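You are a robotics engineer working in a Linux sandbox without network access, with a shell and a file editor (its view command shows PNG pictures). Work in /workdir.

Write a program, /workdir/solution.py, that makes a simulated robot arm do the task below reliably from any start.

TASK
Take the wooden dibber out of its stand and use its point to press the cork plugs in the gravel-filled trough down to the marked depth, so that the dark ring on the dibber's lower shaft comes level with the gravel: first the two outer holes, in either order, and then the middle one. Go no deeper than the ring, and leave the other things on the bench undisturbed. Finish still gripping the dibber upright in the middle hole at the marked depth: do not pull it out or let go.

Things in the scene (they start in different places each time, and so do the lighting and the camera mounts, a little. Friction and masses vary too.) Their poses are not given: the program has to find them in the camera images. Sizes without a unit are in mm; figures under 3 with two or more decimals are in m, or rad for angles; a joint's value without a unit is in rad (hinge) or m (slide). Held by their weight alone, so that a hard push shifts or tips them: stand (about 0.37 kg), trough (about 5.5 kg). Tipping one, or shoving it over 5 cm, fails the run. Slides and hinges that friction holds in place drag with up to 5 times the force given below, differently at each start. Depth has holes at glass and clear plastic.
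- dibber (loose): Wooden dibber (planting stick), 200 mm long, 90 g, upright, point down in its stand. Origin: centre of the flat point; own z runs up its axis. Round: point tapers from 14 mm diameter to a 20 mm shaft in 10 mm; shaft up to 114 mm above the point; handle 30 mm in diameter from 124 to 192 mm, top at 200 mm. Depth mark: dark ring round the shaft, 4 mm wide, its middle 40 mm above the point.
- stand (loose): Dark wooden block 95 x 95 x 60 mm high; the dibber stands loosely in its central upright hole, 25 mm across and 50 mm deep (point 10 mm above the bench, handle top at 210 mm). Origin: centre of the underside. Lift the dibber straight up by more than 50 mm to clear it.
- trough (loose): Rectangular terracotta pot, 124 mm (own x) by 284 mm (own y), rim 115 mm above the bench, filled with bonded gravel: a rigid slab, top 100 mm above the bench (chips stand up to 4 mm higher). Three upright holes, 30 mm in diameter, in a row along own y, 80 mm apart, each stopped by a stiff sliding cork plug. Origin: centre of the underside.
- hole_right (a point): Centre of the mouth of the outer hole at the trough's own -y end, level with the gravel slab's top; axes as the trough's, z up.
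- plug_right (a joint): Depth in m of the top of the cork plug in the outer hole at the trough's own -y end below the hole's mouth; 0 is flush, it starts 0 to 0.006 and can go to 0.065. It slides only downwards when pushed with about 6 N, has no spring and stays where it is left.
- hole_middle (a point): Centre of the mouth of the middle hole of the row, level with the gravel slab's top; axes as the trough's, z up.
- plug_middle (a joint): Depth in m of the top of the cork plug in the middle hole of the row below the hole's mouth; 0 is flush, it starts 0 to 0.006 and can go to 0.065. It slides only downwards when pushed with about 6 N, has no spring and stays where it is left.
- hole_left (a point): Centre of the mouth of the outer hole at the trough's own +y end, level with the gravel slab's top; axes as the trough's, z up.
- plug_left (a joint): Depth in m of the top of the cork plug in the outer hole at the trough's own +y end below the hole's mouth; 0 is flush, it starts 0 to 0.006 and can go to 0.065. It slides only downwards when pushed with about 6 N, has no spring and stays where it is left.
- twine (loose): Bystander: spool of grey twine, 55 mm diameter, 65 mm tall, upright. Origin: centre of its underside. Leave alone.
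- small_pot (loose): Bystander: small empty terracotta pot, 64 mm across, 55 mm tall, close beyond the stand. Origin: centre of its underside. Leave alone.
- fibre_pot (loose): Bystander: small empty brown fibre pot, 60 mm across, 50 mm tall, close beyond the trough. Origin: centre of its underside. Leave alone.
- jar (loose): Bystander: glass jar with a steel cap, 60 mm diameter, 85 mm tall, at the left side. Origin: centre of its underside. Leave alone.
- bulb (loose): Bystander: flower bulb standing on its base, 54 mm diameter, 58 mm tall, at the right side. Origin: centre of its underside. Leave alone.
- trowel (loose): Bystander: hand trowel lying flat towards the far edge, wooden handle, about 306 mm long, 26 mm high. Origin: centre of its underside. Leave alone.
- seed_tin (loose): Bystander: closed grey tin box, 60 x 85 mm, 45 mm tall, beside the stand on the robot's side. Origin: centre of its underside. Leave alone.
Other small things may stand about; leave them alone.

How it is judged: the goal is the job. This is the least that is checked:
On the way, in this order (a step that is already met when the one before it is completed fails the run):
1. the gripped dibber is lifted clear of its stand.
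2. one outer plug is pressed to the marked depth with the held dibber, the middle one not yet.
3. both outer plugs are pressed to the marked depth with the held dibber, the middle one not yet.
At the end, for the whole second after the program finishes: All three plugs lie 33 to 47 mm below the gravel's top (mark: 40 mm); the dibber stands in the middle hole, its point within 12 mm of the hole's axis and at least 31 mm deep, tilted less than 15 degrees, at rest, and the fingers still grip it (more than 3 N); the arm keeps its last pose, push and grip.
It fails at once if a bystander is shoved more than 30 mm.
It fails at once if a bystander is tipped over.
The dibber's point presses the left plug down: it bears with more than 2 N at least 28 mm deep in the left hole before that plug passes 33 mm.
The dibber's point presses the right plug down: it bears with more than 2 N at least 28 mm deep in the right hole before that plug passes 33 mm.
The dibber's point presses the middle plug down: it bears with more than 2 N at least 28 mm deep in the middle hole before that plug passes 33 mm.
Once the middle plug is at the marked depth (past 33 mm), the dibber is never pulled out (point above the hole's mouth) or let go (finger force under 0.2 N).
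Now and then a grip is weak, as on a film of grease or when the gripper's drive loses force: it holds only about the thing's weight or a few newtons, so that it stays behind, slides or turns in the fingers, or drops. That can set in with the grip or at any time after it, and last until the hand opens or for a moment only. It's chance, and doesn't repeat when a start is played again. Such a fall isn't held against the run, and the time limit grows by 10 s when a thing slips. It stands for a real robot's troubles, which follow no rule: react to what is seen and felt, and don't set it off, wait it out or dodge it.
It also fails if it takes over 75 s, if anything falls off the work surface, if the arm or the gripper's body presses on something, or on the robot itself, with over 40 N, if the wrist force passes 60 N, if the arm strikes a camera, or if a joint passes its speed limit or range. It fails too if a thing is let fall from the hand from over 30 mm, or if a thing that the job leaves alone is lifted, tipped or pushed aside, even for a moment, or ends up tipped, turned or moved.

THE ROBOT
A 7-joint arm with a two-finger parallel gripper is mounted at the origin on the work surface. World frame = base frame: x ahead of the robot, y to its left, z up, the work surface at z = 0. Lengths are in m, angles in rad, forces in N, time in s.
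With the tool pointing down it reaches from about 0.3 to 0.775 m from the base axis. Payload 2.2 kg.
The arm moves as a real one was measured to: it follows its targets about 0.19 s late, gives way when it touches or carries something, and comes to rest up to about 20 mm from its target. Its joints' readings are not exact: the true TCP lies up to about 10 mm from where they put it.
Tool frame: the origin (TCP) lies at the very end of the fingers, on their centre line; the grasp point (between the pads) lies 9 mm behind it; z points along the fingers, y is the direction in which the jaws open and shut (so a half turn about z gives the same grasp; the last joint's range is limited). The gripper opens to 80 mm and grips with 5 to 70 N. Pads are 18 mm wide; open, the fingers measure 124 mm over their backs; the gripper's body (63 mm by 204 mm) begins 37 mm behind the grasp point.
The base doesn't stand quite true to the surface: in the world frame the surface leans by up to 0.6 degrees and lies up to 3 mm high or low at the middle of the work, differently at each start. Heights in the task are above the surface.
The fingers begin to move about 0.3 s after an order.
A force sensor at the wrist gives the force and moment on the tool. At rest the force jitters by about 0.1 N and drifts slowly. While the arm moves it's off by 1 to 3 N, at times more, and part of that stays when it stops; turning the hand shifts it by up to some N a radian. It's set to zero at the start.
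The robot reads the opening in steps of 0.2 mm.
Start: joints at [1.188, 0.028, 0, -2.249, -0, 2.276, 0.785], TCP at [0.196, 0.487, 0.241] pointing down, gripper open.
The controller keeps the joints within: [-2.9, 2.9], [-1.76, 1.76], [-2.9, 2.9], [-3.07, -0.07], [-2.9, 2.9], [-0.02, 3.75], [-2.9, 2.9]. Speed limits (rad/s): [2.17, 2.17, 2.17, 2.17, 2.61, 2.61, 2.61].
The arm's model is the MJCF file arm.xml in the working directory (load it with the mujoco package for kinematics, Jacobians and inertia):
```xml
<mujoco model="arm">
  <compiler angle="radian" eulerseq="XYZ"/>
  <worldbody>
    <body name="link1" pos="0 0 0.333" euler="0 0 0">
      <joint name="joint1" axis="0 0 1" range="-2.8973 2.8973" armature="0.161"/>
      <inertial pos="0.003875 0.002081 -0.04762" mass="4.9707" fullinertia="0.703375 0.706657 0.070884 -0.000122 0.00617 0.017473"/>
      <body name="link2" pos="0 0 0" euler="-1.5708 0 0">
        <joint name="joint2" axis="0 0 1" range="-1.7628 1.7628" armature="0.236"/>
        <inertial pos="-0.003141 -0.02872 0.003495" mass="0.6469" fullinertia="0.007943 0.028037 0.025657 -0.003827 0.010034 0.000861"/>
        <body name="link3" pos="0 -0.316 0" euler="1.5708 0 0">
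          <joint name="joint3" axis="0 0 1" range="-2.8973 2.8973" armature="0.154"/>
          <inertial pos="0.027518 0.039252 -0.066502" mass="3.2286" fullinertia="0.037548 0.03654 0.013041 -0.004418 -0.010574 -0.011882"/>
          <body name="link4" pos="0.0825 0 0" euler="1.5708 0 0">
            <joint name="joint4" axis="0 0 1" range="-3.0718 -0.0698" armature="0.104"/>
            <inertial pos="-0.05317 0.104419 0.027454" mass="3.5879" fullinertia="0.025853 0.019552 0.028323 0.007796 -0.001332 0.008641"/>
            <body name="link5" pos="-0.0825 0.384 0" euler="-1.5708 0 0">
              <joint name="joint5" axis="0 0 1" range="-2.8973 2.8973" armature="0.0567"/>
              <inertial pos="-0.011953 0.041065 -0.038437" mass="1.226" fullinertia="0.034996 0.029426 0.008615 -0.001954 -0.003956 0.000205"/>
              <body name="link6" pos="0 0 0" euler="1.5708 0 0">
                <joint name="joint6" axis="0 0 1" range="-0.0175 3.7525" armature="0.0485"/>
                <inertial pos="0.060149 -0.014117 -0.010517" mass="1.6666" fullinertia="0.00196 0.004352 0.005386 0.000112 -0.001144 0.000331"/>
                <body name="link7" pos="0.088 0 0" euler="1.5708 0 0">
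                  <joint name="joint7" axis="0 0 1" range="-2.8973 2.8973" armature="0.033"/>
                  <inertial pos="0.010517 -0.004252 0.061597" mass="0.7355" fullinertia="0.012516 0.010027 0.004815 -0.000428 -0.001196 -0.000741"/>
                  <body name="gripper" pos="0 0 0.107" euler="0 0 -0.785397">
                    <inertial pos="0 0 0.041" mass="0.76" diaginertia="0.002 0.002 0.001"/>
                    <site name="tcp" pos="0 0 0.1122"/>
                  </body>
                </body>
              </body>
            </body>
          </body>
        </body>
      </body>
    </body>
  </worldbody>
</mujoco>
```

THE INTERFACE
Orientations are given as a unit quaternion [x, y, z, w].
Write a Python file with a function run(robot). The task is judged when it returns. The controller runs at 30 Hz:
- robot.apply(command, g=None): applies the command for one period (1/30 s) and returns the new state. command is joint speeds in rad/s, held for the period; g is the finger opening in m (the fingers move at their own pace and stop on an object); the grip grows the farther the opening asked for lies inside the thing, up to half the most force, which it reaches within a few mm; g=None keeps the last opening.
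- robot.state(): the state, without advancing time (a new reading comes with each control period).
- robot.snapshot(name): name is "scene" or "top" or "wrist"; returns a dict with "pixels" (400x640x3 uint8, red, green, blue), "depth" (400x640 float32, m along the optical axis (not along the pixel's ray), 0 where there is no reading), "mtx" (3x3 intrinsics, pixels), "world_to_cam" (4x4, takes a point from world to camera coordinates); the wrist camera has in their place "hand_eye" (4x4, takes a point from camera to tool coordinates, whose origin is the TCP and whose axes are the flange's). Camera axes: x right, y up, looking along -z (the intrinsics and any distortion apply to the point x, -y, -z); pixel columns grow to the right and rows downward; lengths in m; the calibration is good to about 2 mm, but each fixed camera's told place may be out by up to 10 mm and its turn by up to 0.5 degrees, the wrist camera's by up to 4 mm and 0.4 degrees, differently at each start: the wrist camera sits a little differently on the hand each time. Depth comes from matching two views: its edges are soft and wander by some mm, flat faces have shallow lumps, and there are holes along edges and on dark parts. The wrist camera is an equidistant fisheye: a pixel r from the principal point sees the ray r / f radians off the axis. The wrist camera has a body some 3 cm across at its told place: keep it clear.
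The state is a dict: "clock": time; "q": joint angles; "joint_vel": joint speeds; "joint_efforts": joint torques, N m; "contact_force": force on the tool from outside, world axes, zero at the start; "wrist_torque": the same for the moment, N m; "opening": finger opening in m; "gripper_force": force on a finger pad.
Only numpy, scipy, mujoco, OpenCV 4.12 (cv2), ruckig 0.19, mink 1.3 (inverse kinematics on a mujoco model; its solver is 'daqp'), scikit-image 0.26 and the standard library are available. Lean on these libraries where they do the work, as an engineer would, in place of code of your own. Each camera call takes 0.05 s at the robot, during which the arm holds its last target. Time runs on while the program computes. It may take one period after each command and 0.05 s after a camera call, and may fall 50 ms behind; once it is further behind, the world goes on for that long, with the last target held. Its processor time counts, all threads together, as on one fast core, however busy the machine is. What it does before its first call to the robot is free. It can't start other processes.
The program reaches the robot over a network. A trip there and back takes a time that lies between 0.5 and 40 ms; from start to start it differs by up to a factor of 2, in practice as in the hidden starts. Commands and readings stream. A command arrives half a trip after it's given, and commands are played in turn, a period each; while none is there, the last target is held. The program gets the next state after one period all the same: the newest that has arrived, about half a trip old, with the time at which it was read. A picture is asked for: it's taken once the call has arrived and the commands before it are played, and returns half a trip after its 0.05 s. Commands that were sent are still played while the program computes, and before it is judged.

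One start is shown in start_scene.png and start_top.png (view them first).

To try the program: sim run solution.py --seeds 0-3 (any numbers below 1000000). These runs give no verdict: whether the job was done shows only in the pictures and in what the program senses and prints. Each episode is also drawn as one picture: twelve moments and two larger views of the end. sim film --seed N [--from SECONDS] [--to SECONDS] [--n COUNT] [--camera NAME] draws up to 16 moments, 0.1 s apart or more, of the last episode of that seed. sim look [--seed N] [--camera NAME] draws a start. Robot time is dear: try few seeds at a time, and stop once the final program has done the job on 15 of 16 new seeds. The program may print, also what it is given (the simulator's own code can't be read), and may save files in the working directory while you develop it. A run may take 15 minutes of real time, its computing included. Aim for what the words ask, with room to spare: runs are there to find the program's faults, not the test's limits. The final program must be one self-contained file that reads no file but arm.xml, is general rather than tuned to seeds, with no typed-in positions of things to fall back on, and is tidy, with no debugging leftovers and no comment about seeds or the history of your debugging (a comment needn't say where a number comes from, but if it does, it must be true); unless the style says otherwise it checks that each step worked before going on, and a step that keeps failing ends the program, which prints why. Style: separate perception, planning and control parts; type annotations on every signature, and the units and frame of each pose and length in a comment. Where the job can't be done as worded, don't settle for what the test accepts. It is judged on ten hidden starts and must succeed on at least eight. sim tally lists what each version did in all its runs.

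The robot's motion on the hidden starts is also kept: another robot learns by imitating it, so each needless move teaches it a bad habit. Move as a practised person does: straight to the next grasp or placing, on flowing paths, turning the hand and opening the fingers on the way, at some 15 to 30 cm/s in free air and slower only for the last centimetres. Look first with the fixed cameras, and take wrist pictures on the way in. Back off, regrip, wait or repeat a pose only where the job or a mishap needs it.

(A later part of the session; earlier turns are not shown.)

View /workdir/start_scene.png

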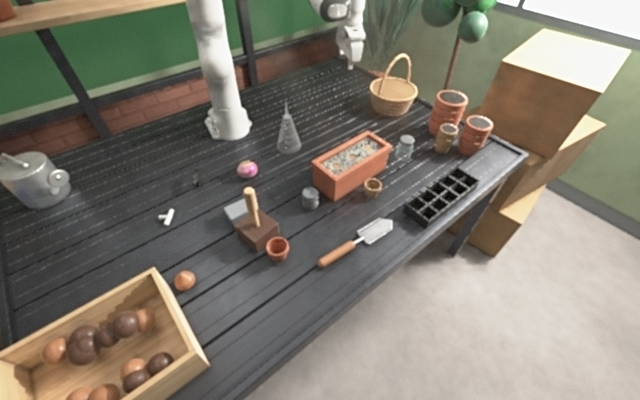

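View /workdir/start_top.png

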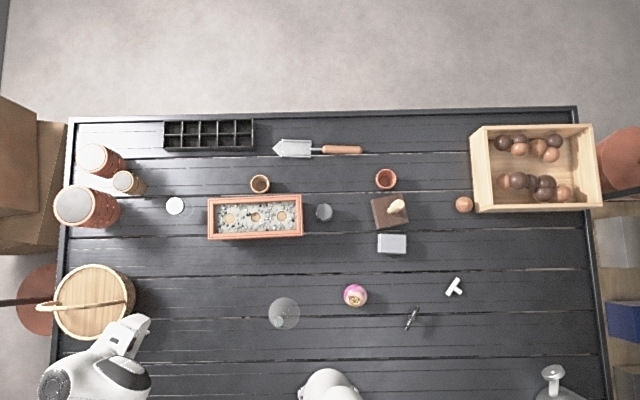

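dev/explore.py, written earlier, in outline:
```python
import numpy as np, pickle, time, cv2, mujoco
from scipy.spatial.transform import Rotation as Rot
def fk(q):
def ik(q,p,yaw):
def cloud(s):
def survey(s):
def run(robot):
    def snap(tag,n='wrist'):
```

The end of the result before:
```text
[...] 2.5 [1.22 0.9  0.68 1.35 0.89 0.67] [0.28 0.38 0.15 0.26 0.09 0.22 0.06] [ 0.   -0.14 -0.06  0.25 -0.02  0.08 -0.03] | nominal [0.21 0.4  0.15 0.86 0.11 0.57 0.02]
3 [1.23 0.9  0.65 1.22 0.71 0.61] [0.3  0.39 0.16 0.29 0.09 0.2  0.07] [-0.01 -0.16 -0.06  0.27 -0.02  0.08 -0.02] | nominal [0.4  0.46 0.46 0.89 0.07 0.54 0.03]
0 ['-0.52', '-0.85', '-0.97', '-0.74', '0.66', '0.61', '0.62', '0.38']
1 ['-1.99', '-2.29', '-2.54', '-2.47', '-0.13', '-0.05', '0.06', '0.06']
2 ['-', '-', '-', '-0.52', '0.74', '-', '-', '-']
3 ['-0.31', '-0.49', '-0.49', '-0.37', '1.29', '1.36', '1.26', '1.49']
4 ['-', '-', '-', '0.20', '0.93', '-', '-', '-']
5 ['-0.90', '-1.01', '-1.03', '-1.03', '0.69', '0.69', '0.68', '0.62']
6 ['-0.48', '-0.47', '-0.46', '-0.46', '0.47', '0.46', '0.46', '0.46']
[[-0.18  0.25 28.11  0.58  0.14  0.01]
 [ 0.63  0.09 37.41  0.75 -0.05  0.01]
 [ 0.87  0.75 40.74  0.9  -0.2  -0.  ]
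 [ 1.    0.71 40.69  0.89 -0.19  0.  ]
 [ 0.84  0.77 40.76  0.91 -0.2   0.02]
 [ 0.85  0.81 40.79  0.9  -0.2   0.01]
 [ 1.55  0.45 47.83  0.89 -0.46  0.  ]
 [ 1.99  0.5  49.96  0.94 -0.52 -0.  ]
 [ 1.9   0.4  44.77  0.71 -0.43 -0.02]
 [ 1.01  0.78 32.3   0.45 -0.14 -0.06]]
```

```bash
cd /workdir; cat > dev/per.py <<'E'
import numpy as np,pickle,glob,cv2,sys,time
sys.path.insert(0,'dev')
from explore import fk,Rot
from scipy.optimize import least_squares
np.set_printoptions(precision=1,suppress=True,linewidth=200)
def rays(K):
    v,u=np.mgrid[:400,:640];x=(u-K[0,2])/K[0,0];y=(v-K[1,2])/K[1,1];r=np.hypot(x,y)+1e-9;s=np.tan(np.minimum(r,1.4))/r
    return np.stack([x*s,-y*s,-np.ones_like(x)],-1)
def proj(K,P):
    r=np.hypot(P[...,0],P[...,1])+1e-9;s=np.arctan2(r,-P[...,2])/r
    return np.stack([K[0,2]+K[0,0]*P[...,0]*s,K[1,2]-K[1,1]*P[...,1]*s],-1)
PR=np.array([(0,0),(7,0),(10,10),(10,114),(15,124),(15,192),(12,200),(0,200)])*1e-3
def sdf(P,top,ax):
    w=P-top;h=w@ax;r=np.linalg.norm(w-h[:,None]*ax,axis=1);X=np.c_[r,h+.2]
    a=PR[:-1];b=np.diff(PR,axis=0);w=X[:,None]-a;t=np.clip((w*b).sum(-1)/(b*b).sum(-1),0,1);e=w-t[...,None]*b
    D=np.linalg.norm(e,axis=-1);k=D.argmin(1);n=np.arange(len(X));sg=np.sign(e[n,k,0]*b[k,1]-e[n,k,1]*b[k,0])
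    return D[n,k]*sg,X
def fit(P,top,ax):
    def un(x):
        a=ax+[x[3],x[4],0];return top+x[:3],a/np.linalg.norm(a)
    x=np.zeros(5)
    for s in(.004,.001):
        r=least_squares(lambda x:sdf(P,*un(x))[0],x,loss='cauchy',f_scale=s,x_scale=[.01]*3+[.1]*2,max_nfev=15);x=r.x
    return *un(x),r.fun
if __name__=='__main__':
 for j,f in enumerate(sorted(glob.glob('dev/ex_*.pkl'))):
    D=pickle.load(open(f,'rb'));prof=np.zeros((1100,300,3),'u1');print('top',D['db']*1e3,D['tc']*1e3)
    for p in D['pics']:
        w=p['img']
        if 'hand_eye' not in w:continue
        C=rays(w['mtx'])*w['depth'][...,None];H=w['hand_eye'];T=C@H[:3,:3].T+H[:3,3];pos,R,_=fk(p['b']['q']);W=T@R.T+pos
        pa=fk(p['a']['q'])[0]
        px=w['pixels'].astype(float);wood=(px[...,0]-px[...,2])/(px.sum(-1)+1)>.06
        wood=cv2.erode(wood.astype('u1'),np.ones((5,5)))>0;ok=wood&(w['depth']>0)
        inh=not(p['tag'][:2] in('ap','ab','lo','op'))
        if inh:
            k=ok&(np.hypot(T[...,0],T[...,1])<.04)&(T[...,2]<.14)&(W[...,2]>.12);P=T[k][::8];top,ax,r=fit(P,np.array([0,0,-.04]),np.array([0,0,-1.]))
            tip=top-.2*ax;s='tool top %s tip %s world tip %s'%(top*1e3,tip*1e3,(R@tip+pos)*1e3)
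            if p['tag']=='lifted':
                X=sdf(T[k],top,ax)[1];prof[(1050-X[:,1]*5000).astype(int).clip(0,1099),(X[:,0]*10000).astype(int).clip(0,299)]=255
        else:
            k=ok&(np.hypot(*(W[...,:2]-D['db']).T).T<.05)&(W[...,2]>.08);P=W[k][::4];top,ax,r=fit(P,np.r_[np.median(P[:,:2],0),np.percentile(P[:,2],95)],np.array([0,0,1.]))
            s='world top %s tip %s move %s'%(top*1e3,(top-.2*ax)*1e3,(pos-pa)*1e3)
        k=(w['depth']>0)&(np.hypot(*(W[...,:2]-D['db']).T).T<.05)&(abs(W[...,2]-.06)<.02);zs=np.median(W[k,2]) if k.sum()>200 else 0
        rel=W[...,:2]-D['tc'];k=(w['depth']>0)&(abs(rel@D['u'])<.11)&(abs(rel@[D['u'][1],-D['u'][0]])<.03)&(abs(W[...,2]-.1)<.02)&~wood
        zg=np.percentile(W[k,2],[25,50,75]) if k.sum()>200 else np.zeros(1)
        print(p['tag'],len(P),s,'res %.2f'%(np.median(abs(r))*1e3),'stand %.1f'%(zs*1e3),'gr',zg*1e3)
    cv2.polylines(prof,[np.c_[PR[:,0]*10000,1050-PR[:,1]*5000].astype('i4')],False,(0,0,255));cv2.imwrite(f'dev/p{j}.png',prof)
 cv2.imwrite('dev/a.png',np.hstack([cv2.imread(f'dev/p{j}.png') for j in(0,1)]))
E
python dev/per.py
```

View /workdir/dev/a.png

```text
top [569.9 244. ] [ 543.7 -247.3]
app70 859 world top [576.3 235.8 221.7] tip [582.1 237.3  21.8] move [10.1 -6.7  1.2] res 0.40 stand 71.6 gr [0.]
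app80 463 world top [574.8 238.5 220.6] tip [581.4 235.1  20.7] move [ 8.2 -5.2  1.3] res 0.39 stand 70.7 gr [0.]
app90 600 world top [571.8 241.9 219. ] tip [578.  239.7  19.1] move [ 4.1 -2.4  0.6] res 0.32 stand 69.3 gr [110.6 111.8 113.1]
app100 646 world top [569.8 243.2 218.1] tip [575.1 241.4  18.2] move [ 1.6 -0.7  0.2] res 0.33 stand 68.4 gr [109.6 110.8 112.2]
above 663 world top [568.3 243.6 217.9] tip [573.5 241.1  18. ] move [ 0. -0.  0.] res 0.30 stand 68.2 gr [109.7 110.9 112. ]
above2 651 world top [568.5 243.4 217.8] tip [573.3 242.   17.9] move [-0.1  0.1 -0. ] res 0.32 stand 68.1 gr [109.8 110.9 112. ]
low 1481 world top [567.2 244.7 218.2] tip [572.9 243.8  18.3] move [-0.1 -0.1  0.6] res 0.30 stand 68.5 gr [0.]
open 2979 world top [566.5 246.3 217.7] tip [571.4 245.2  17.8] move [0.1 0.1 0.2] res 0.30 stand 68.0 gr [0.]
closed 1414 tool top [ -4.2   0.4 -41.9] tip [ -1.    0.1 158. ] world tip [571.1 245.3  17.6] res 0.29 stand 67.9 gr [0.]
lift15 1421 tool top [ -4.2   0.3 -41.9] tip [ -0.8   0.2 158.1] world tip [573.9 246.3  23.1] res 0.31 stand 70.2 gr [0.]
lift25 1487 tool top [ -4.1   0.3 -41.9] tip [ -1.5   0.4 158.1] world tip [573.2 245.9  67.2] res 0.30 stand 77.2 gr [0.]
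lifted 1497 tool top [ -4.2   0.4 -41.9] tip [ -0.8  -0.1 158.1] world tip [567.6 243.7 155. ] res 0.29 stand 68.0 gr [110.1 111.2 112.3]
carry30 1494 tool top [ -4.2   0.3 -42. ] tip [ -0.7   0.2 158. ] world tip [570.1  80.4 150.1] res 0.29 stand 66.1 gr [110.2 111.1 112.2]
carry40 1501 tool top [ -4.2   0.3 -41.9] tip [ -0.7   0.1 158. ] world tip [560.7 -42.8 154.3] res 0.31 stand 61.2 gr [108.  109.1 110.1]
carry50 1515 tool top [ -4.2   0.3 -42. ] tip [ -0.8   0.  158. ] world tip [ 554.5 -128.8  154.7] res 0.28 stand 57.9 gr [106.5 107.6 108.7]
over 1534 tool top [ -4.2   0.3 -42. ] tip [ -0.8   0.2 158. ] world tip [ 571.8 -172.2  151. ] res 0.28 stand 56.4 gr [105.5 106.6 107.7]
near 1543 tool top [ -4.2   0.3 -41.9] tip [ -0.7  -0.1 158. ] world tip [ 570.3 -171.8  119.6] res 0.29 stand 56.5 gr [105.7 106.8 107.9]
press 1543 tool top [ -4.2   0.2 -41.9] tip [ -0.8   0.4 158. ] world tip [ 566.2 -171.1  110.1] res 0.31 stand 55.6 gr [104.7 105.7 106.9]
press 1511 tool top [ -3.6   0.3 -42. ] tip [ -3.9   0.1 158. ] world tip [ 565.7 -170.5  104.1] res 0.30 stand 56.1 gr [105.2 106.2 107.3]
press 1441 tool top [ -1.5   0.3 -42.3] tip [-15.    0.  157.3] world tip [ 565.1 -170.6  102.9] res 0.28 stand 55.3 gr [104.3 105.3 106.5]
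end 1406 tool top [ -0.5   0.4 -42.5] tip [-21.   -0.4 156.4] world tip [ 564.  -170.   102.7] res 0.27 stand 55.7 gr [104.3 105.3 106.4]
out 1547 tool top [ -4.6   0.4 -42.8] tip [  1.2  -0.1 157.1] world tip [ 569.6 -170.6  144.7] res 0.30 stand 58.9 gr [108.6 109.7 110.9]
top [ 550.7 -177.4] [535.3 240.3]
app70 613 world top [ 569.  -212.3  225.1] tip [ 570.3 -215.6   25.1] move [  8.8 -18.    2.2] res 0.64 stand 74.5 gr [107.9 109.  110.1]
app80 761 world top [ 567.4 -210.9  222.2] tip [ 568.6 -215.4   22.3] move [  8.  -14.6   1.2] res 0.43 stand 71.9 gr [102.9 104.2 105.5]
app90 737 world top [ 563.7 -205.3  220.4] tip [ 564.3 -209.4   20.4] move [ 4.1 -7.2  0.7] res 0.33 stand 70.1 gr [100.4 101.7 103. ]
app100 706 world top [ 560.5 -201.4  219.2] tip [ 561.5 -205.8   19.3] move [ 1.6 -2.2  0.1] res 0.31 stand 69.0 gr [ 99.2 100.5 101.7]
above 706 world top [ 559.1 -199.7  218.9] tip [ 560.4 -204.4   18.9] move [-0.  0. -0.] res 0.32 stand 68.8 gr [ 98.9 100.2 101.4]
above2 710 world top [ 558.8 -199.8  218.9] tip [ 560.8 -206.1   19. ] move [-0.  0. -0.] res 0.34 stand 68.7 gr [ 98.7 100.  101.2]
low 1502 world top [ 559.  -198.4  219.1] tip [ 559.8 -203.1   19.2] move [-0.1  0.   0.7] res 0.31 stand 69.1 gr [100.8 101.7 102.7]
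open 3101 world top [ 559.2 -196.7  218.4] tip [ 559.9 -200.9   18.4] move [ 0.2 -0.   0.2] res 0.29 stand 68.3 gr [0.]
closed 1443 tool top [ -0.1  -7.6 -41. ] tip [ -3.   23.  156.7] world tip [ 559.3 -200.8   19. ] res 0.30 stand 68.3 gr [0.]
lift15 1457 tool top [ -0.1  -7.5 -41. ] tip [ -2.8  22.6 156.7] world tip [ 559.7 -200.5   23.2] res 0.30 stand 70.4 gr [0.]
lift25 1556 tool top [  0.1  -7.5 -40.9] tip [ -3.7  22.8 156.7] world tip [ 559.7 -200.9   70.7] res 0.29 stand 79.1 gr [110.9 111.9 112.7]
lifted 1536 tool top [ -0.2  -0.6 -38. ] tip [ -2.1 -17.  161.4] world tip [ 541.  -161.7  151.7] res 0.31 stand 69.0 gr [ 98.4  99.8 101. ]
carry30 1536 tool top [ -0.2  -0.6 -37.9] tip [ -1.9 -16.9 161.5] world tip [552.5 -27.5 144.6] res 0.29 stand 71.3 gr [102.  103.4 104.7]
carry40 1540 tool top [ -0.2  -0.6 -37.9] tip [ -2.  -17.1 161.4] world tip [545.2  76.1 149.3] res 0.28 stand 72.4 gr [104.9 106.2 107.4]
carry50 1549 tool top [ -0.1  -0.6 -37.9] tip [ -2.3 -17.  161.4] world tip [538.8 145.7 152.1] res 0.29 stand 73.2 gr [107.3 108.6 109.8]
over 1546 tool top [ -0.2  -0.6 -37.9] tip [ -2.2 -16.9 161.4] world tip [558.8 181.3 147.9] res 0.27 stand 72.0 gr [106.7 107.8 109.1]
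near 1550 tool top [ -0.2  -0.6 -37.9] tip [ -2.1 -16.6 161.5] world tip [558.2 180.8 116.2] res 0.28 stand 71.8 gr [106.8 107.9 109.1]
press 1549 tool top [ -0.1  -0.5 -37.9] tip [ -2.8 -17.1 161.4] world tip [555.3 180.4 107.9] res 0.27 stand 71.6 gr [106.6 107.7 108.9]
press 1507 tool top [  1.   -0.6 -38. ] tip [ -9.4 -16.9 161. ] world tip [555.2 180.  107.2] res 0.27 stand 71.2 gr [106.2 107.3 108.4]
press 1456 tool top [  2.3  -0.5 -38.3] tip [-18.1 -17.1 160. ] world tip [554.7 180.  106.2] res 0.27 stand 70.5 gr [105.3 106.4 107.6]
end 1435 tool top [  2.9  -0.6 -38.3] tip [-21.8 -17.  159.5] world tip [553.7 179.7 106.2] res 0.28 stand 71.0 gr [105.3 106.4 107.6]
out 1605 tool top [ -1.2  -1.2 -38.5] tip [  4.  -12.8 161.1] world tip [550.6 176.7 114.7] res 0.30 stand 73.6 gr [109.4 110.5 111.7]
```

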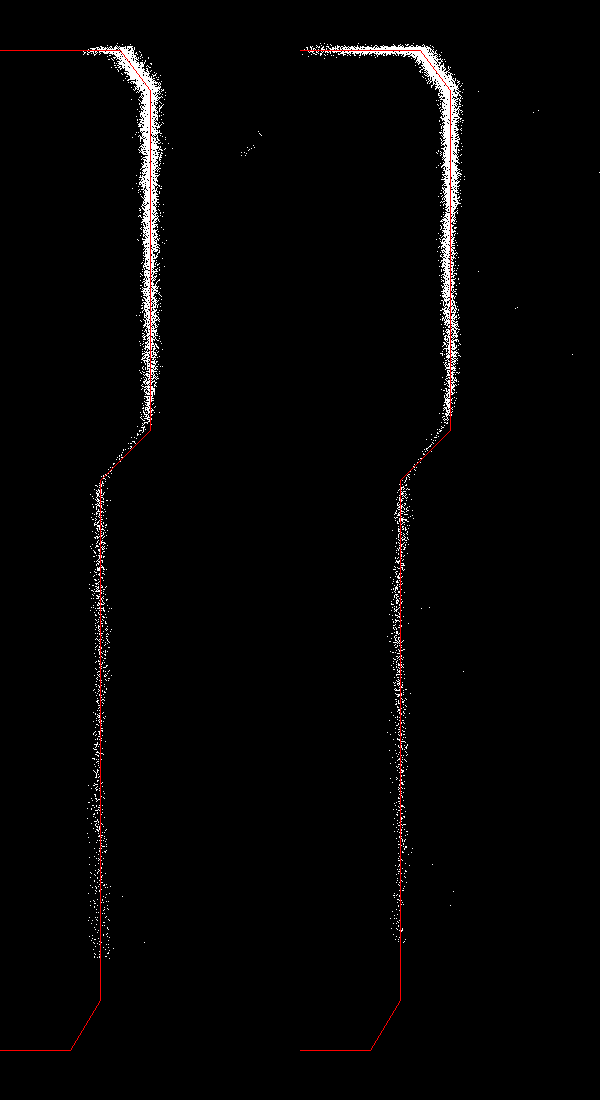

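```bash
cd /workdir; cat > dev/ctl.py <<'E'
from __future__ import annotations
from collections import deque
from dataclasses import dataclass
from typing import Any, Callable
import mink, mujoco, numpy as np
from ruckig import InputParameter, OutputParameter, Ruckig, Synchronization
from scipy.spatial.transform import Rotation
DT=1/30
DOWN=np.diag([1.,-1,-1])
Kq=np.array([40,30,50,25,35,25,10.]);Dq=np.array([4,6,5,5,3,2,1.]);Kx=np.array([400]*3+[15]*3);Dx=np.array([37]*3+[2]*3)
FR=np.array([.75,1.15,.6,.9,.4,.85,.46])
class Fake:
    def __init__(s,seed,plug=20):
        r=np.random.default_rng(seed);s.r=r
        s.m=mujoco.MjModel.from_xml_path('arm.xml');s.m.opt.timestep=1/600;s.m.dof_frictionloss[:]=FR*r.uniform(.75,1.3,7);s.m.dof_solref[:]=[.004,1];s.m.dof_solimp[:,:2]=[.999,.9999];s.m.opt.disableflags|=mujoco.mjtDisableBit.mjDSBL_CONTACT
        s.d=mujoco.MjData(s.m);s.d.qpos[:]=[1.188,.028,0,-2.249,0,2.276,.785];s.qc=s.d.qpos.copy();s.buf=deque([s.qc.copy()]*int(r.integers(40,56)))
        s.b=np.array([0,1.3,0,-.5,0,.1,0])+r.normal(size=7)*FR*.3;s.plug=plug;s.pz=-1;s.F=np.zeros(3);s.log=[];mujoco.mj_forward(s.m,s.d)
    def adv(s,n,v):
        m,d=s.m,s.d;J=np.zeros((6,7))
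        for i in range(n):
            s.qc=s.qc+v/600;s.buf.append(s.qc);qc=s.buf.popleft();mujoco.mj_jacSite(m,d,J[:3],J[3:],0)
            z=d.site_xpos[0][2];f=max(0,(s.pz-z)*2e4)
            if f>s.plug:s.pz=z+s.plug/2e4;f=s.plug
            s.F=np.array([0,0,f]);e=qc-d.qpos
            d.qfrc_applied[:]=d.qfrc_bias+Kq*e-Dq*d.qvel+J.T@(Kx*(J@e)-Dx*(J@d.qvel))+s.b+J[:3].T@s.F
            mujoco.mj_step(m,d)
    def state(s):return dict(clock=s.d.time,q=s.d.qpos.copy(),joint_vel=s.d.qvel+s.r.normal(size=7)*.001,contact_force=s.F+s.r.normal(size=3)*.5)
    def apply(s,v,g=None):s.adv(20,np.array(v));return s.state()
    def snapshot(s,n):s.adv(36,np.zeros(7))
class Axis:
    def __init__(s,x,a,j):
        n=len(x);s.o=Ruckig(n,DT);s.i=InputParameter(n);s.u=OutputParameter(n);s.i.current_position=list(x);s.i.max_acceleration=[a]*n;s.i.max_jerk=[j]*n;s.go(x,.1)
    def go(s,x,v):s.i.target_position=list(x);s.i.max_velocity=[v]*len(x);s.i.synchronization=Synchronization.Phase
    def step(s):s.o.update(s.i,s.u);s.u.pass_to_input(s.i);return np.array(s.u.new_position)
class Arm:
    def __init__(s,robot,P):
        s.P=P;s.robot=robot;s.m=mujoco.MjModel.from_xml_path('arm.xml');s.d=mujoco.MjData(s.m);s.s=robot.state();q=s.s['q']
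        s.cfg=mink.Configuration(s.m,q);s.task=mink.FrameTask('tcp','site',1.,.5);s.post=mink.PostureTask(s.m,[0,0,.02,0,0,0,0]);s.post.set_target(q)
        p,R,_=s.fk(q);s.xy=Axis(p[:2],.6,3);s.z=Axis(p[2:],.6,4);s.rot=Axis([np.arctan2(R[1,0],R[0,0])],2,10)
        s.qr=q.copy();s.v=np.zeros(7);s.qc=q.copy();s.I=np.zeros(7);s.h=deque([(s.s['clock'],q)],maxlen=12);s.f=0;s.push=False;s.off=np.zeros(7);s.log=[];s.dirn=np.zeros(7)
    def fk(s,q):
        s.d.qpos[:]=q;mujoco.mj_forward(s.m,s.d);J=np.zeros((6,7));mujoco.mj_jacSite(s.m,s.d,J[:3],J[3:],0);return s.d.site_xpos[0].copy(),s.d.site_xmat[0].reshape(3,3).copy(),J
    def step(s):
        P=s.P;p=np.r_[s.xy.step(),s.z.step()];R=Rotation.from_euler('z',s.rot.step()[0]).as_matrix()@DOWN
        s.task.set_target(mink.SE3.from_rotation_and_translation(mink.SO3.from_matrix(R),p))
        for _ in range(2):s.cfg.integrate_inplace(mink.solve_ik(s.cfg,[s.task,s.post],DT,'daqp',1e-6),DT)
        qr=s.cfg.q;v=(qr-s.qr)/DT;a=(v-s.v)/DT;s.qr=qr;s.v=v;t=s.s['clock']
        s.h.append((t+DT,qr));T=[x[0] for x in s.h];Q=np.array([x[1] for x in s.h]);due=np.array([np.interp(t-P['delay'],T,Q[:,j]) for j in range(7)])
        e=due-s.s['q'];pd,Rd,_=s.fk(due);pm,Rm,J=s.fk(s.s['q'])
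        K=np.diag(Kq)+J.T@(Kx[:,None]*J);D=np.diag(Dq)+J.T@(Dx[:,None]*J);Ma=np.zeros(7);mujoco.mj_mulM(s.m,s.d,Ma,a)
        s.f+=((np.clip(s.s['contact_force'][2],0,38) if s.push else 0)-s.f)*P['fa']
        Ke=K@e
        if s.push:
            jz=J[2];c=np.linalg.solve(K,jz);Ki=Ke-jz*(jz@e)/(jz@c)
        else:Ki=Ke
        s.I+=P['ki']*DT*Ki
        s.dirn+=(np.clip((v+P['lam']*e)/P['v0'],-1,1)-s.dirn)*P['da']
        tau=D@v+P['ma']*Ma+P['fr']*FR*s.dirn+s.I+P['kp']*Ke-J[2]*s.f
        s.off+=(np.linalg.solve(K,tau)-s.off)*P['oa'];cmd=(qr+s.off-s.qc)/DT;s.qc=s.qc+cmd*DT
        s.log.append(np.r_[t,(pm+Rm[:,2]*.16-pd-Rd[:,2]*.16)*1e3,(pm-pd)*1e3,pm*1e3,s.s['contact_force'][2],cmd]);s.s=s.robot.apply(cmd)
    def snap(s):
        s.robot.snapshot('w');s.s=s.robot.state();s.h.append((s.s['clock'],s.qr))
def trial(P,seed,show=False):
    r=Fake(seed,[6,15,30][seed%3]);a=Arm(r,P);out=[]
    def until(c):
        while not c():a.step()
    def n(k):
        for i in range(k):a.step()
    rem=lambda ax:np.linalg.norm(np.array(ax.i.target_position)-ax.i.current_position)
    a.xy.go([.55,-.18],.27);a.z.go([.26],.1);a.rot.go([-.3],.6);until(lambda:rem(a.xy)<.07);a.snap();until(lambda:rem(a.xy)<.02);a.z.go([.175],.15);until(lambda:rem(a.z)<.05);a.snap();until(lambda:rem(a.z)<1e-4);n(5);out+=list(a.log[-1][4:7]);n(15)
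    a.z.go([.305],.2);until(lambda:rem(a.z)<.06);i=len(a.log);out.append(np.abs(np.array(a.log[-15:])[:,1:3]).max())
    for y in(.16,.32,.24):
        a.xy.go([.55+y*.1,y],.27);a.rot.go([.4],.6);until(lambda:rem(a.xy)<.06);a.snap();until(lambda:rem(a.xy)<.02);a.z.go([.22],.045);until(lambda:rem(a.xy)<.002);a.snap();r.pz=.258
        until(lambda:a.log[-1][9]<266);a.push=True;until(lambda:a.log[-1][9]<260);out.append(np.linalg.norm(a.log[-1][1:3]));i=len(a.log)
        until(lambda:rem(a.z)<1e-4);n(8);out.append(r.pz*1e3-220);n(8);out.append(r.pz*1e3-220);out.append(np.abs(np.array(a.log[i:])[:,4:6]).max());a.push=False
        a.z.go([.285],.15);until(lambda:a.log[-1][9]>268)
    L=np.array(a.log);out.append(np.sqrt((np.diff(L[:,11:],axis=0)**2).mean())*100)
    if show:print(L[::3,:11])
    return np.array(out)
P0=dict(delay=.08,ki=2,kp=.5,lam=3,v0=.02,da=.5,ma=1,fr=.9,oa=.7,fa=.3)
if __name__=='__main__':
    np.set_printoptions(precision=1,suppress=True,linewidth=200,threshold=100000)
    from multiprocessing import Pool
    with Pool(4) as p:
      for ch in [{},{'ki':1},{'ki':4},{'kp':0},{'kp':1},{'kp':1.5},{'lam':0},{'lam':8},{'v0':.01},{'v0':.04},{'fr':.6},{'oa':1},{'oa':.4},{'fa':.5},{'fa':.15},{'delay':.11},{'da':1},{'ma':0}]:
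        o=np.array(p.starmap(trial,[({**P0,**ch},s) for s in range(12)]));print('%-16s'%ch,np.sqrt((o**2).mean(0)))
E
OMP_NUM_THREADS=1 python dev/ctl.py
```

```text
{}               [0.5 0.8 3.8 2.2 0.5 3.9 3.8 2.4 1.4 4.3 4.3 2.  1.5 3.4 3.4 2.8 4.9]
{'ki': 1}        [0.6 0.6 2.6 1.7 0.7 3.8 3.8 2.4 1.2 3.9 3.9 2.1 0.7 3.5 3.5 2.8 4.9]
{'ki': 4}        [2.4 2.7 5.  2.3 1.1 3.5 3.5 2.6 1.6 4.4 4.4 3.4 1.6 2.6 2.6 4.1 5.2]
{'kp': 0}        [0.4 1.1 1.4 1.7 0.7 1.7 1.7 2.8 2.3 1.7 1.7 2.1 2.  1.4 1.4 3.3 4.8]
{'kp': 1}        [3.1 4.  4.3 3.7 2.2 4.5 4.5 5.6 5.1 4.4 4.4 5.8 2.9 4.3 4.3 3.8 6.1]
{'kp': 1.5}      [  18.5   34.4    6.1  105.4  615.7  151.3  232.6 1176.9  985.5  569.1  573.2 1368.  1022.9  583.3  590.7 1332.7 1259.7]
{'lam': 0}       [0.4 0.7 4.2 2.  0.4 4.  4.  2.4 1.5 4.3 4.3 2.1 1.4 3.5 3.5 3.  4.8]
{'lam': 8}       [0.6 1.2 3.7 1.4 0.5 3.6 3.6 2.4 1.3 4.  4.  2.3 0.9 3.3 3.3 2.5 5.4]
{'v0': 0.01}     [0.5 1.2 3.7 1.6 0.6 3.8 3.8 2.4 1.3 4.3 4.3 2.1 1.3 3.4 3.4 2.9 5.4]
{'v0': 0.04}     [0.4 0.5 4.1 2.  0.3 3.9 3.9 2.4 1.5 4.3 4.3 2.1 1.5 3.4 3.4 2.9 4.5]
{'fr': 0.6}      [0.5 0.5 3.4 3.2 0.5 3.7 3.7 2.5 1.4 3.5 3.5 2.6 0.9 3.4 3.4 2.2 4.2]
{'oa': 1}        [0.7 1.  4.1 2.2 0.6 3.  3.  2.3 1.1 3.3 3.3 2.  0.9 2.9 2.9 2.4 7.1]
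{'oa': 0.4}      [0.4 0.6 1.4 1.8 0.6 5.3 5.3 2.8 2.3 6.1 6.1 2.4 1.5 4.9 4.9 3.6 3.5]
{'fa': 0.5}      [0.5 0.8 3.8 2.2 0.5 3.6 3.6 2.3 1.5 4.1 4.1 2.  1.5 3.2 3.2 2.7 5.3]
{'fa': 0.15}     [0.5 0.8 3.8 2.2 0.5 1.6 1.6 2.8 1.3 1.7 1.7 2.3 1.5 0.9 0.9 3.2 4.8]
{'delay': 0.11}  [0.4 1.4 6.4 1.8 1.5 3.3 3.2 2.6 1.5 3.7 3.7 2.1 1.5 3.1 3.  2.8 4.8]
{'da': 1}        [0.4 0.7 3.6 1.9 0.4 3.7 3.7 2.4 1.4 4.  4.  2.1 1.4 3.3 3.3 2.7 7.9]
{'ma': 0}        [1.6 1.6 3.3 1.3 1.6 4.9 4.9 2.6 2.2 5.5 5.5 2.  5.2 4.8 4.8 4.8 4.7]
```

```bash
cd /workdir; cat > dev/tune.py <<'E'
import sys;sys.path.insert(0,'dev')
from ctl import *
from multiprocessing import Pool
np.set_printoptions(precision=1,suppress=True,linewidth=200,threshold=100000)
B=dict(delay=(.04,.14),ki=(.4,2.5),kp=(-.2,.6),lam=(0,12),v0=(.01,.05),da=(.3,.7),ma=(.5,1.1),fr=(.6,1.05),oa=(.5,1),fa=(.1,.6))
def ev(P):
    o=np.array([trial(P,s) for s in range(9)]);o=np.sqrt((o**2).mean(0));return (o[:-1]**2).sum()+(o[-1]/1.5)**2,o
r=np.random.default_rng(0);lo,hi=np.array(list(B.values())).T;mu=(lo+hi)/2;sd=(hi-lo)/3
with Pool(4) as p:
  for g in range(6):
    X=np.clip(mu+sd*r.normal(size=(32,len(mu))),lo,hi);R=p.map(ev,[dict(zip(B,x)) for x in X]);k=np.argsort([x[0] for x in R])[:7];mu=X[k].mean(0);sd=.7*X[k].std(0)+.3*sd
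    print(round(R[k[0]][0],1),R[k[0]][1],dict(zip(B,mu.round(3).tolist())),flush=True)
trial(dict(zip(B,mu)),2,True)
E
time OMP_NUM_THREADS=1 python dev/tune.py
```

```text
61.5 [0.3 0.8 3.5 1.5 1.2 0.8 0.8 3.  1.4 1.  1.  2.6 0.9 1.4 1.3 3.1 4.9] {'delay': 0.082, 'ki': 1.303, 'kp': 0.134, 'lam': 6.891, 'v0': 0.027, 'da': 0.483, 'ma': 0.922, 'fr': 0.858, 'oa': 0.718, 'fa': 0.389}
58.0 [0.4 1.1 1.4 1.3 0.6 2.1 2.1 2.5 1.1 1.8 1.8 2.2 0.7 1.1 1.1 2.3 6.3] {'delay': 0.08, 'ki': 1.018, 'kp': 0.055, 'lam': 8.074, 'v0': 0.025, 'da': 0.474, 'ma': 0.956, 'fr': 0.812, 'oa': 0.743, 'fa': 0.407}
47.0 [0.9 0.7 0.8 1.6 1.1 1.1 1.1 2.8 1.2 0.9 0.9 2.5 1.7 0.7 0.7 2.7 5.1] {'delay': 0.076, 'ki': 0.742, 'kp': -0.05, 'lam': 7.388, 'v0': 0.02, 'da': 0.471, 'ma': 0.966, 'fr': 0.802, 'oa': 0.739, 'fa': 0.386}
42.3 [0.7 0.7 0.4 1.8 1.  0.9 0.9 2.5 1.2 0.7 0.7 2.3 1.4 0.6 0.6 2.3 5.4] {'delay': 0.074, 'ki': 0.664, 'kp': -0.062, 'lam': 7.308, 'v0': 0.017, 'da': 0.478, 'ma': 1.018, 'fr': 0.861, 'oa': 0.749, 'fa': 0.466}
42.1 [0.7 0.7 0.4 1.9 1.1 0.9 0.9 2.5 1.5 0.8 0.8 2.3 1.4 0.7 0.7 2.5 4.7] {'delay': 0.073, 'ki': 0.582, 'kp': -0.053, 'lam': 7.423, 'v0': 0.019, 'da': 0.482, 'ma': 1.039, 'fr': 0.872, 'oa': 0.735, 'fa': 0.468}
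42.1 [0.8 0.6 0.5 1.5 1.1 1.  1.  2.5 1.2 0.9 0.9 2.2 1.3 0.6 0.6 2.5 5.3] {'delay': 0.073, 'ki': 0.453, 'kp': -0.04, 'lam': 7.471, 'v0': 0.017, 'da': 0.454, 'ma': 1.067, 'fr': 0.883, 'oa': 0.694, 'fa': 0.414}
[[   0.    -0.     0.     0.     0.     0.     0.   196.   486.8  240.9   -0.5]
 [   0.1   -0.1   -0.1   -0.1   -0.     0.    -0.1  196.   486.8  240.8    0. ]
 [   0.2   -0.6    0.8   -1.5   -0.6    1.    -1.5  196.   486.7  240.7   -0.4]
 [   0.3   -1.7    3.9   -5.1   -1.7    3.9   -5.1  197.5  484.8  242.5    0.4]
 [   0.4   -2.6    5.5   -6.4   -2.5    5.8   -6.4  202.3  476.1  248.1   -0.8]
 [   0.5   -2.9    6.1   -4.8   -2.7    6.5   -4.8  210.9  460.2  254.3    0.5]
 [   0.6   -3.3    5.5   -3.6   -3.     6.3   -3.6  222.5  437.5  256.4    0.7]
 [   0.7   -4.1    2.9   -3.9   -3.2    4.4   -3.9  236.1  409.7  256.1   -0.2]
 [   0.8   -3.9    1.4   -3.6   -2.9    3.    -3.6  250.8  381.3  256.4   -0.2]
 [   0.9   -3.8    1.2   -3.3   -2.8    2.6   -3.3  265.2  353.9  256.7    0. ]
 [   1.    -4.1    1.5   -3.1   -3.1    2.7   -3.1  279.3  327.   256.9    0.1]
 [   1.1   -4.1    1.9   -2.9   -3.1    2.8   -2.9  293.5  300.1  257.1    0.7]
 [   1.2   -3.8    2.1   -2.8   -2.9    2.8   -2.8  308.1  273.1  257.2   -0.4]
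 [   1.3   -3.4    2.2   -2.7   -2.7    2.7   -2.7  322.6  246.   257.3    0.1]
 [   1.4   -3.1    2.1   -2.6   -2.5    2.5   -2.6  337.1  218.8  257.4   -1. ]
 [   1.5   -2.9    2.    -2.4   -2.4    2.2   -2.4  351.6  191.5  257.6    0.4]
 [   1.6   -3.5    1.5   -2.3   -3.     1.7   -2.3  365.3  163.9  257.7    0.7]
 [   1.7   -4.1    1.1   -1.1   -3.9    1.2   -1.1  378.7  136.4  258.9    0.2]
 [   1.8   -3.9    1.1   -0.2   -4.     1.1   -0.2  393.   109.4  259.8   -0. ]
 [   1.9   -3.9    1.    -0.1   -3.7    1.1   -0.1  407.7   82.3  259.9   -0.1]
 [   2.    -3.9    0.9   -0.6   -3.3    1.    -0.6  422.3   55.3  259.4    0.9]
 [   2.1   -3.8    0.8   -1.3   -3.     0.9   -1.3  437.    28.2  258.7   -0.2]
 [   2.2   -3.6    0.8   -1.9   -2.6    0.8   -1.9  451.7    1.   258.1    0.7]
 [   2.3   -3.     0.7   -2.5   -2.2    0.6   -2.5  466.4  -26.1  257.6    0.3]
 [   2.4   -2.     0.5   -2.9   -1.8    0.5   -2.9  481.2  -53.3  257.1   -0.1]
 [   2.5   -1.7    0.5   -3.3   -1.8    0.5   -3.3  495.5  -80.2  256.7    0.2]
 [   2.7   -1.6    0.1   -3.3   -1.8    0.1   -3.3  518.  -123.   256.7    0.4]
 [   2.8    5.1  -13.6   -3.5    5.2  -13.7   -3.5  530.2 -146.4  256.5    0.2]
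 [   2.9    2.8   -7.8   -4.4    3.3   -8.    -4.4  539.1 -161.2  255.6   -0.8]
 [   3.     2.6   -3.2   -3.5    2.7   -3.2   -3.5  546.3 -171.1  256.4    0.7]
 [   3.1    2.8   -1.5   -0.7    2.6   -1.4   -0.7  550.7 -177.8  257.9    1.2]
 [   3.2    1.2   -1.     3.1    1.4   -1.1    3.1  551.2 -180.7  255.6    0.8]
 [   3.3   -0.3   -0.7    6.2    0.5   -0.9    6.2  550.5 -180.9  246.9   -0. ]
 [   3.4   -1.2   -0.4    0.9   -0.6   -0.6    0.9  549.4 -180.6  220.9    0.6]
 [   3.5   -2.1   -0.1   -5.2   -1.1   -0.4   -5.2  548.9 -180.4  205.8   -0.2]
 [   3.6   -1.7   -0.2   -1.8   -0.7   -0.5   -1.8  549.3 -180.5  194.3    0.2]
 [   3.7   -1.2   -0.4   -0.3   -0.5   -0.6   -0.3  549.5 -180.6  183.5    0.1]
 [   3.8   -1.1   -0.4   -0.8   -0.6   -0.6   -0.8  549.4 -180.6  176.    -0.4]
 [   3.9   -1.    -0.4   -1.    -0.6   -0.6   -1.   549.4 -180.6  174.1   -0.4]
 [   4.    -0.8   -0.5   -0.9   -0.5   -0.6   -0.9  549.5 -180.6  174.1   -0. ]
 [   4.1   -0.8   -0.5   -0.9   -0.5   -0.6   -0.9  549.5 -180.6  174.1   -0.6]
 [   4.2   -0.8   -0.5   -0.9   -0.5   -0.6   -0.9  549.5 -180.6  174.1   -0.4]
 [   4.3   -0.8   -0.5   -0.8   -0.5   -0.6   -0.8  549.5 -180.6  174.2    0.2]
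 [   4.4   -0.8   -0.5   -0.7   -0.4   -0.6   -0.7  549.6 -180.6  174.3   -0.4]
 [   4.5   -0.8   -0.5   -0.7   -0.4   -0.6   -0.7  549.6 -180.6  174.3   -0.7]
 [   4.6   -0.8   -0.5   -0.7   -0.4   -0.6   -0.7  549.6 -180.6  174.3   -0.4]
 [   4.7   -0.6   -0.6   -1.7   -0.3   -0.7   -1.7  549.7 -180.7  174.7   -0.2]
 [   4.8    1.    -1.1   -4.1    0.4   -0.9   -4.1  550.4 -180.9  178.5    0.6]
 [   4.9    1.2   -1.1   -5.8    0.4   -0.9   -5.8  550.4 -180.9  188.8   -0.3]
 [   5.     1.1   -1.1   -5.8    0.3   -0.9   -5.8  550.3 -180.9  206.5    0.3]
 [   5.1    1.    -1.1   -3.6    0.2   -0.8   -3.6  550.3 -180.8  228.5   -0. ]
 [   5.2    0.9   -1.1   -1.8    0.    -0.8   -1.8  550.  -180.8  250.3    0.6]
 [   5.3    0.3   -1.9   -1.    -0.6   -1.6   -1.   550.  -180.5  270.8   -0.3]
 [   5.4    0.3   -3.9    0.6   -0.6   -3.6    0.6  551.  -177.7  288.9   -0.2]
 [   5.5    0.6   -5.6    2.1   -0.2   -5.3    2.1  552.2 -168.8  301.3    0. ]
 [   5.6    1.2   -6.3    3.1    0.6   -6.1    3.1  553.9 -153.   307.2    0.7]
 [   5.7    1.    -6.3    2.3    0.8   -6.3    2.3  555.  -130.7  307.3    0. ]
 [   5.8   -1.2   -4.9    0.5   -0.3   -5.1    0.5  554.8 -103.5  305.5   -0.7]
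 [   5.9   -1.7   -3.6    0.    -0.8   -3.7   -0.   555.2  -75.1  305.     0.4]
 [   6.    -1.8   -3.2    0.3   -1.1   -3.2    0.3  555.8  -47.7  305.3    0.1]
 [   6.1   -1.9   -3.4    0.7   -1.4   -3.4    0.7  556.4  -20.8  305.7    0.2]
 [   6.2   -2.1   -3.6    0.8   -1.7   -3.6    0.8  556.9    5.9  305.8    0.5]
 [   6.3   -2.6   -3.7    1.2   -2.5   -3.7    1.2  557.1   32.8  306.2   -0.8]
 [   6.4   -1.7   -3.5    1.7   -2.1   -3.6    1.7  558.4   60.   306.7   -0.6]
 [   6.6    0.4    3.     1.1   -0.6    2.8    1.1  561.1  103.4  306.1    0.7]
 [   6.7    0.6   10.2   -0.    -0.1   10.    -0.   562.1  125.2  305.    -0.4]
 [   6.8    1.     3.9   -0.8    0.5    3.8   -0.8  563.6  138.9  304.2   -0.5]
 [   6.9    1.7    0.3   -0.5    1.1    0.1   -0.5  565.1  149.1  304.3   -1.2]
 [   7.     0.7    0.5    1.     0.6    0.5    1.   565.8  159.   301.8    0.9]
 [   7.1   -1.4    0.    -0.4   -0.4    0.3   -0.4  565.4  160.   297.6   -0.5]
 [   7.2   -1.    -0.1    1.     0.     0.2    1.   566.   160.2  294.6    0.4]
 [   7.3   -0.9   -0.1    1.9   -0.2    0.2    1.9  565.8  160.2  291.    -0.7]
 [   7.4   -1.    -0.1    2.1   -0.6    0.     2.1  565.4  160.   286.6    0.4]
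 [   7.5   -1.2   -0.1    2.    -0.8   -0.     2.   565.2  160.   282.    -0.2]
 [   7.6   -1.2   -0.2    1.7   -0.9   -0.1    1.7  565.1  159.9  277.3   -0.8]
 [   7.7   -1.2   -0.2    1.5   -0.9   -0.1    1.5  565.1  159.9  272.6    0.4]
 [   7.8   -1.1   -0.1    1.4   -0.9   -0.     1.4  565.1  160.   267.9   -0.5]
 [   7.9   -1.1   -0.1    1.3   -0.8   -0.     1.3  565.2  160.   263.3    0.2]
 [   8.    -1.    -0.1    1.2   -0.7   -0.     1.2  565.3  160.   258.7    0.7]
 [   8.1    1.7    0.7    4.9    0.9    0.5    4.9  566.9  160.5  258.    -0.2]
 [   8.2    2.4    0.9    8.9    1.1    0.5    8.8  567.1  160.5  257.4   11.6]
 [   8.3    3.7    1.2   13.1    1.8    0.7   13.1  567.8  160.7  257.2   15.5]
 [   8.4    5.2    1.7   17.4    2.5    0.9   17.3  568.5  160.9  256.9   23.7]
 [   8.5    6.6    2.1   21.5    3.2    1.1   21.4  569.2  161.1  256.5   30.4]
 [   8.6    6.3    2.    23.4    2.8    1.    23.4  568.8  161.   253.9   30.5]
 [   8.7    3.1    1.1   18.2    0.6    0.4   18.2  566.6  160.4  244.3   29.9]
 [   8.8    0.     0.2    9.5   -1.2   -0.1    9.5  564.8  159.9  231.3   29.6]
 [   8.9   -1.5   -0.2    1.6   -1.8   -0.3    1.6  564.2  159.7  221.6   30. ]
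 [   9.    -1.9   -0.3   -1.8   -1.6   -0.2   -1.8  564.4  159.8  218.2   29.8]
 [   9.1   -1.1   -0.1   -1.8   -0.9   -0.1   -1.8  565.1  159.9  218.2   28.2]
 [   9.2   -0.6    0.    -1.8   -0.6    0.1   -1.8  565.4  160.1  218.2   27.6]
 [   9.3   -0.6    0.    -1.8   -0.5    0.1   -1.8  565.5  160.1  218.2   26.9]
 [   9.4   -0.6    0.    -1.7   -0.5    0.1   -1.7  565.5  160.1  218.3   26.4]
 [   9.5   -0.1    0.2   -1.5   -0.2    0.2   -1.5  565.8  160.2  218.7   18.8]
 [   9.6    0.8    0.4   -3.3    0.5    0.3   -3.3  566.5  160.3  219.5    0.2]
 [   9.7    0.8    0.4   -7.5    0.6    0.4   -7.5  566.6  160.4  223.5   -0.8]
 [   9.8    1.5    0.6   -7.9    1.1    0.5   -7.9  567.1  160.5  236.2   -0.6]
 [   9.9    1.9    0.7   -4.7    1.4    0.6   -4.7  567.4  160.6  254.4   -1.2]
 [  10.     2.     0.8   -0.7    1.1    0.5   -0.7  567.1  160.5  271.9   -0.6]
 [  10.1    1.9    0.7    2.8    0.8    0.4    2.8  566.8  160.4  284.3   -0.5]
 [  10.2    1.8    0.3    4.1    0.6   -0.     4.1  566.7  160.4  288.9   -0. ]
 [  10.3    1.2   -2.1    3.1    0.1   -2.4    3.1  566.5  161.3  288.1    0.5]
 [  10.4    0.8   -4.2    1.8   -0.1   -4.5    1.8  567.1  167.8  286.8    0.4]
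 [  10.5    0.7   -4.7    1.    -0.2   -4.9    1.   568.5  182.   286.     0.1]
 [  10.6    0.3   -4.4    0.5   -0.5   -4.7    0.5  570.2  202.7  285.5    0.6]
 [  10.7   -0.2   -3.3    0.1   -0.9   -3.5    0.1  572.3  228.3  285.1   -0.7]
 [  10.9   -0.1    4.1   -0.4   -0.6    3.9   -0.4  576.1  270.7  284.6   -0.3]
 [  11.     0.2   10.6   -1.4    0.    10.5   -1.4  578.1  291.   283.6    0.2]
 [  11.1    1.     4.8   -1.9    0.9    4.8   -1.9  580.8  303.7  283.1    0.5]
 [  11.2    2.3    1.1   -0.8    2.     1.    -0.8  583.2  312.5  284.     0.1]
 [  11.4    2.     1.2    0.2    1.9    1.2    0.2  583.7  319.4  282.4   -0.1]
 [  11.5    0.6   -0.5    1.1    1.2   -0.1    1.1  583.2  319.8  279.1    0.4]
 [  11.6   -0.1   -1.     2.4    0.6   -0.5    2.4  582.6  319.5  276.    -0.2]
 [  11.7   -0.5   -1.2    2.9   -0.    -0.9    2.9  582.   319.1  272.    -0.5]
 [  11.8   -1.    -1.5    3.1   -0.6   -1.2    3.1  581.4  318.8  267.7   -0.5]
 [  11.9   -1.1   -1.4    2.8   -0.8   -1.2    2.8  581.2  318.8  262.9   -0.7]
 [  12.    -1.    -1.3    2.3   -0.7   -1.1    2.3  581.3  318.9  257.8    0.7]
 [  12.1    1.4    0.     6.8    0.7   -0.3    6.8  582.7  319.7  257.8    2.5]
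 [  12.2    2.2    0.5   10.8    1.1   -0.1   10.8  583.1  319.9  257.3   12.6]
 [  12.3    3.4    1.1   15.     1.7    0.2   15.   583.7  320.2  257.1   17.8]
 [  12.4    4.8    1.8   19.3    2.4    0.6   19.3  584.4  320.6  256.8   23.9]
 [  12.5    6.     2.5   23.4    3.     1.    23.4  585.   321.   256.4   29.1]
 [  12.6    5.5    2.3   24.9    2.5    0.7   24.8  584.5  320.7  253.4   30.2]
 [  12.7    2.7    0.8   19.3    0.7   -0.3   19.3  582.7  319.7  243.3   29.7]
 [  12.8   -0.1   -0.7    9.    -0.9   -1.1    9.   581.1  318.9  229.6   30.7]
 [  12.9   -1.4   -1.4    0.4   -1.3   -1.3    0.4  580.7  318.7  220.4   29.9]
 [  13.    -1.6   -1.5   -2.5   -1.1   -1.2   -2.5  580.9  318.8  217.5   30.6]
 [  13.1   -0.9   -1.2   -2.6   -0.6   -0.9   -2.6  581.4  319.1  217.4   27.5]
 [  13.2   -0.7   -1.    -2.5   -0.4   -0.8   -2.5  581.6  319.2  217.5   28.3]
 [  13.3   -0.7   -1.    -2.5   -0.4   -0.8   -2.5  581.6  319.2  217.5   25.9]
 [  13.4   -0.6   -1.    -2.4   -0.3   -0.8   -2.4  581.7  319.2  217.6   24.6]
 [  13.5    0.3   -0.5   -2.     0.3   -0.4   -2.   582.3  319.6  218.6    7. ]
 [  13.6    0.6   -0.3   -5.4    0.5   -0.3   -5.4  582.5  319.7  219.5    0.3]
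 [  13.7    1.2    0.1   -8.3    1.     0.    -8.3  583.   320.   226.6    0.4]
 [  13.8    1.9    0.5   -6.8    1.4    0.3   -6.8  583.4  320.3  242.2    0.5]
 [  13.9    2.1    0.6   -2.9    1.4    0.3   -2.9  583.4  320.3  261.    -0.1]
 [  14.     2.     0.6    1.2    1.1    0.1    1.2  583.1  320.1  277.5   -0.4]
 [  14.1    2.     0.6    4.2    0.9    0.     4.2  582.9  320.   287.3   -0.3]
 [  14.2    1.9    1.5    4.4    0.9    1.     4.4  582.8  319.9  289.3    0.1]
 [  14.3    1.2    4.3    2.6    0.7    4.1    2.6  582.1  318.2  287.6    0. ]
 [  14.4   -0.8    2.6   -0.2   -0.1    3.    -0.2  579.7  301.   284.8    0.2]
 [  14.5   -1.1   -3.6    0.3   -0.6   -3.3    0.3  578.3  285.2  285.3   -0.5]
 [  14.6   -1.2   -1.1    1.4   -0.9   -0.9    1.4  576.3  271.1  286.4    0.7]
 [  14.7   -1.7    0.6    1.7   -1.5    0.8    1.7  574.2  257.6  286.7   -0.7]
 [  14.9   -1.9   -0.3    2.8   -1.8   -0.2    2.8  572.5  242.3  285.5    0.3]
 [  15.    -2.2   -1.7    0.4   -2.1   -1.6    0.4  572.   239.6  281.5   -0.5]
 [  15.1   -2.6   -0.5    1.1   -2.5   -0.4    1.1  571.5  239.6  277.6   -0.2]
 [  15.2   -1.7    0.     2.1   -1.6    0.1    2.1  572.4  240.1  274.2   -0.4]
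 [  15.3   -0.8    0.4    2.7   -0.6    0.5    2.7  573.4  240.5  270.3    0. ]
 [  15.4   -0.1    0.7    2.6    0.1    0.8    2.6  574.1  240.8  265.7    0.5]
 [  15.5   -0.1    0.7    1.9    0.1    0.8    1.9  574.1  240.8  260.5   -0.6]
 [  15.6    1.4    1.4    3.5    1.     1.2    3.5  575.   241.2  257.6   10.5]
 [  15.7    2.4    1.8    7.8    1.4    1.4    7.8  575.4  241.4  257.4   12. ]
 [  15.8    3.7    2.3   12.3    2.1    1.7   12.3  576.1  241.7  257.3   12.2]
 [  15.9    5.     2.9   16.4    2.7    1.9   16.4  576.7  241.9  256.9   21.7]
 [  16.     6.3    3.4   20.5    3.4    2.2   20.5  577.4  242.2  256.6   28.8]
 [  16.1    6.8    3.6   23.7    3.4    2.2   23.6  577.4  242.2  255.2   29.7]
 [  16.2    4.1    2.5   20.7    1.4    1.4   20.7  575.4  241.4  247.8   29.6]
 [  16.3    0.8    1.1   12.5   -0.6    0.5   12.5  573.4  240.5  235.2   30.6]
 [  16.4   -1.2    0.3    3.7   -1.6    0.1    3.7  572.4  240.1  223.9   29.8]
 [  16.5   -1.8    0.    -1.3   -1.6    0.1   -1.3  572.4  240.1  218.7   29.3]
 [  16.6   -1.6    0.1   -2.1   -1.3    0.2   -2.1  572.7  240.2  217.9   28.6]
 [  16.7   -1.1    0.3   -2.1   -0.9    0.4   -2.1  573.1  240.4  217.9   28.2]
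 [  16.8   -1.     0.4   -2.    -0.8    0.4   -2.   573.2  240.4  218.    27. ]
 [  16.9   -0.9    0.4   -2.    -0.8    0.5   -2.   573.2  240.5  218.    25.2]
 [  17.    -0.9    0.4   -1.9   -0.7    0.5   -1.9  573.3  240.5  218.1   25.3]
 [  17.1    0.3    0.9   -2.3    0.1    0.8   -2.3  574.1  240.8  219.2    3.5]
 [  17.2    0.5    1.    -6.4    0.3    0.9   -6.4  574.3  240.9  221.2   -0. ]
 [  17.3    1.2    1.3   -8.1    0.8    1.1   -8.1  574.8  241.1  231.3   -0. ]
 [  17.4    1.8    1.5   -5.5    1.2    1.3   -5.5  575.2  241.3  248.6   -0.4]
 [  17.5    1.9    1.6   -1.5    1.     1.2   -1.5  575.   241.2  267.     0.1]]

real	6m29.718s
user	25m5.470s
sys	0m0.552s
```

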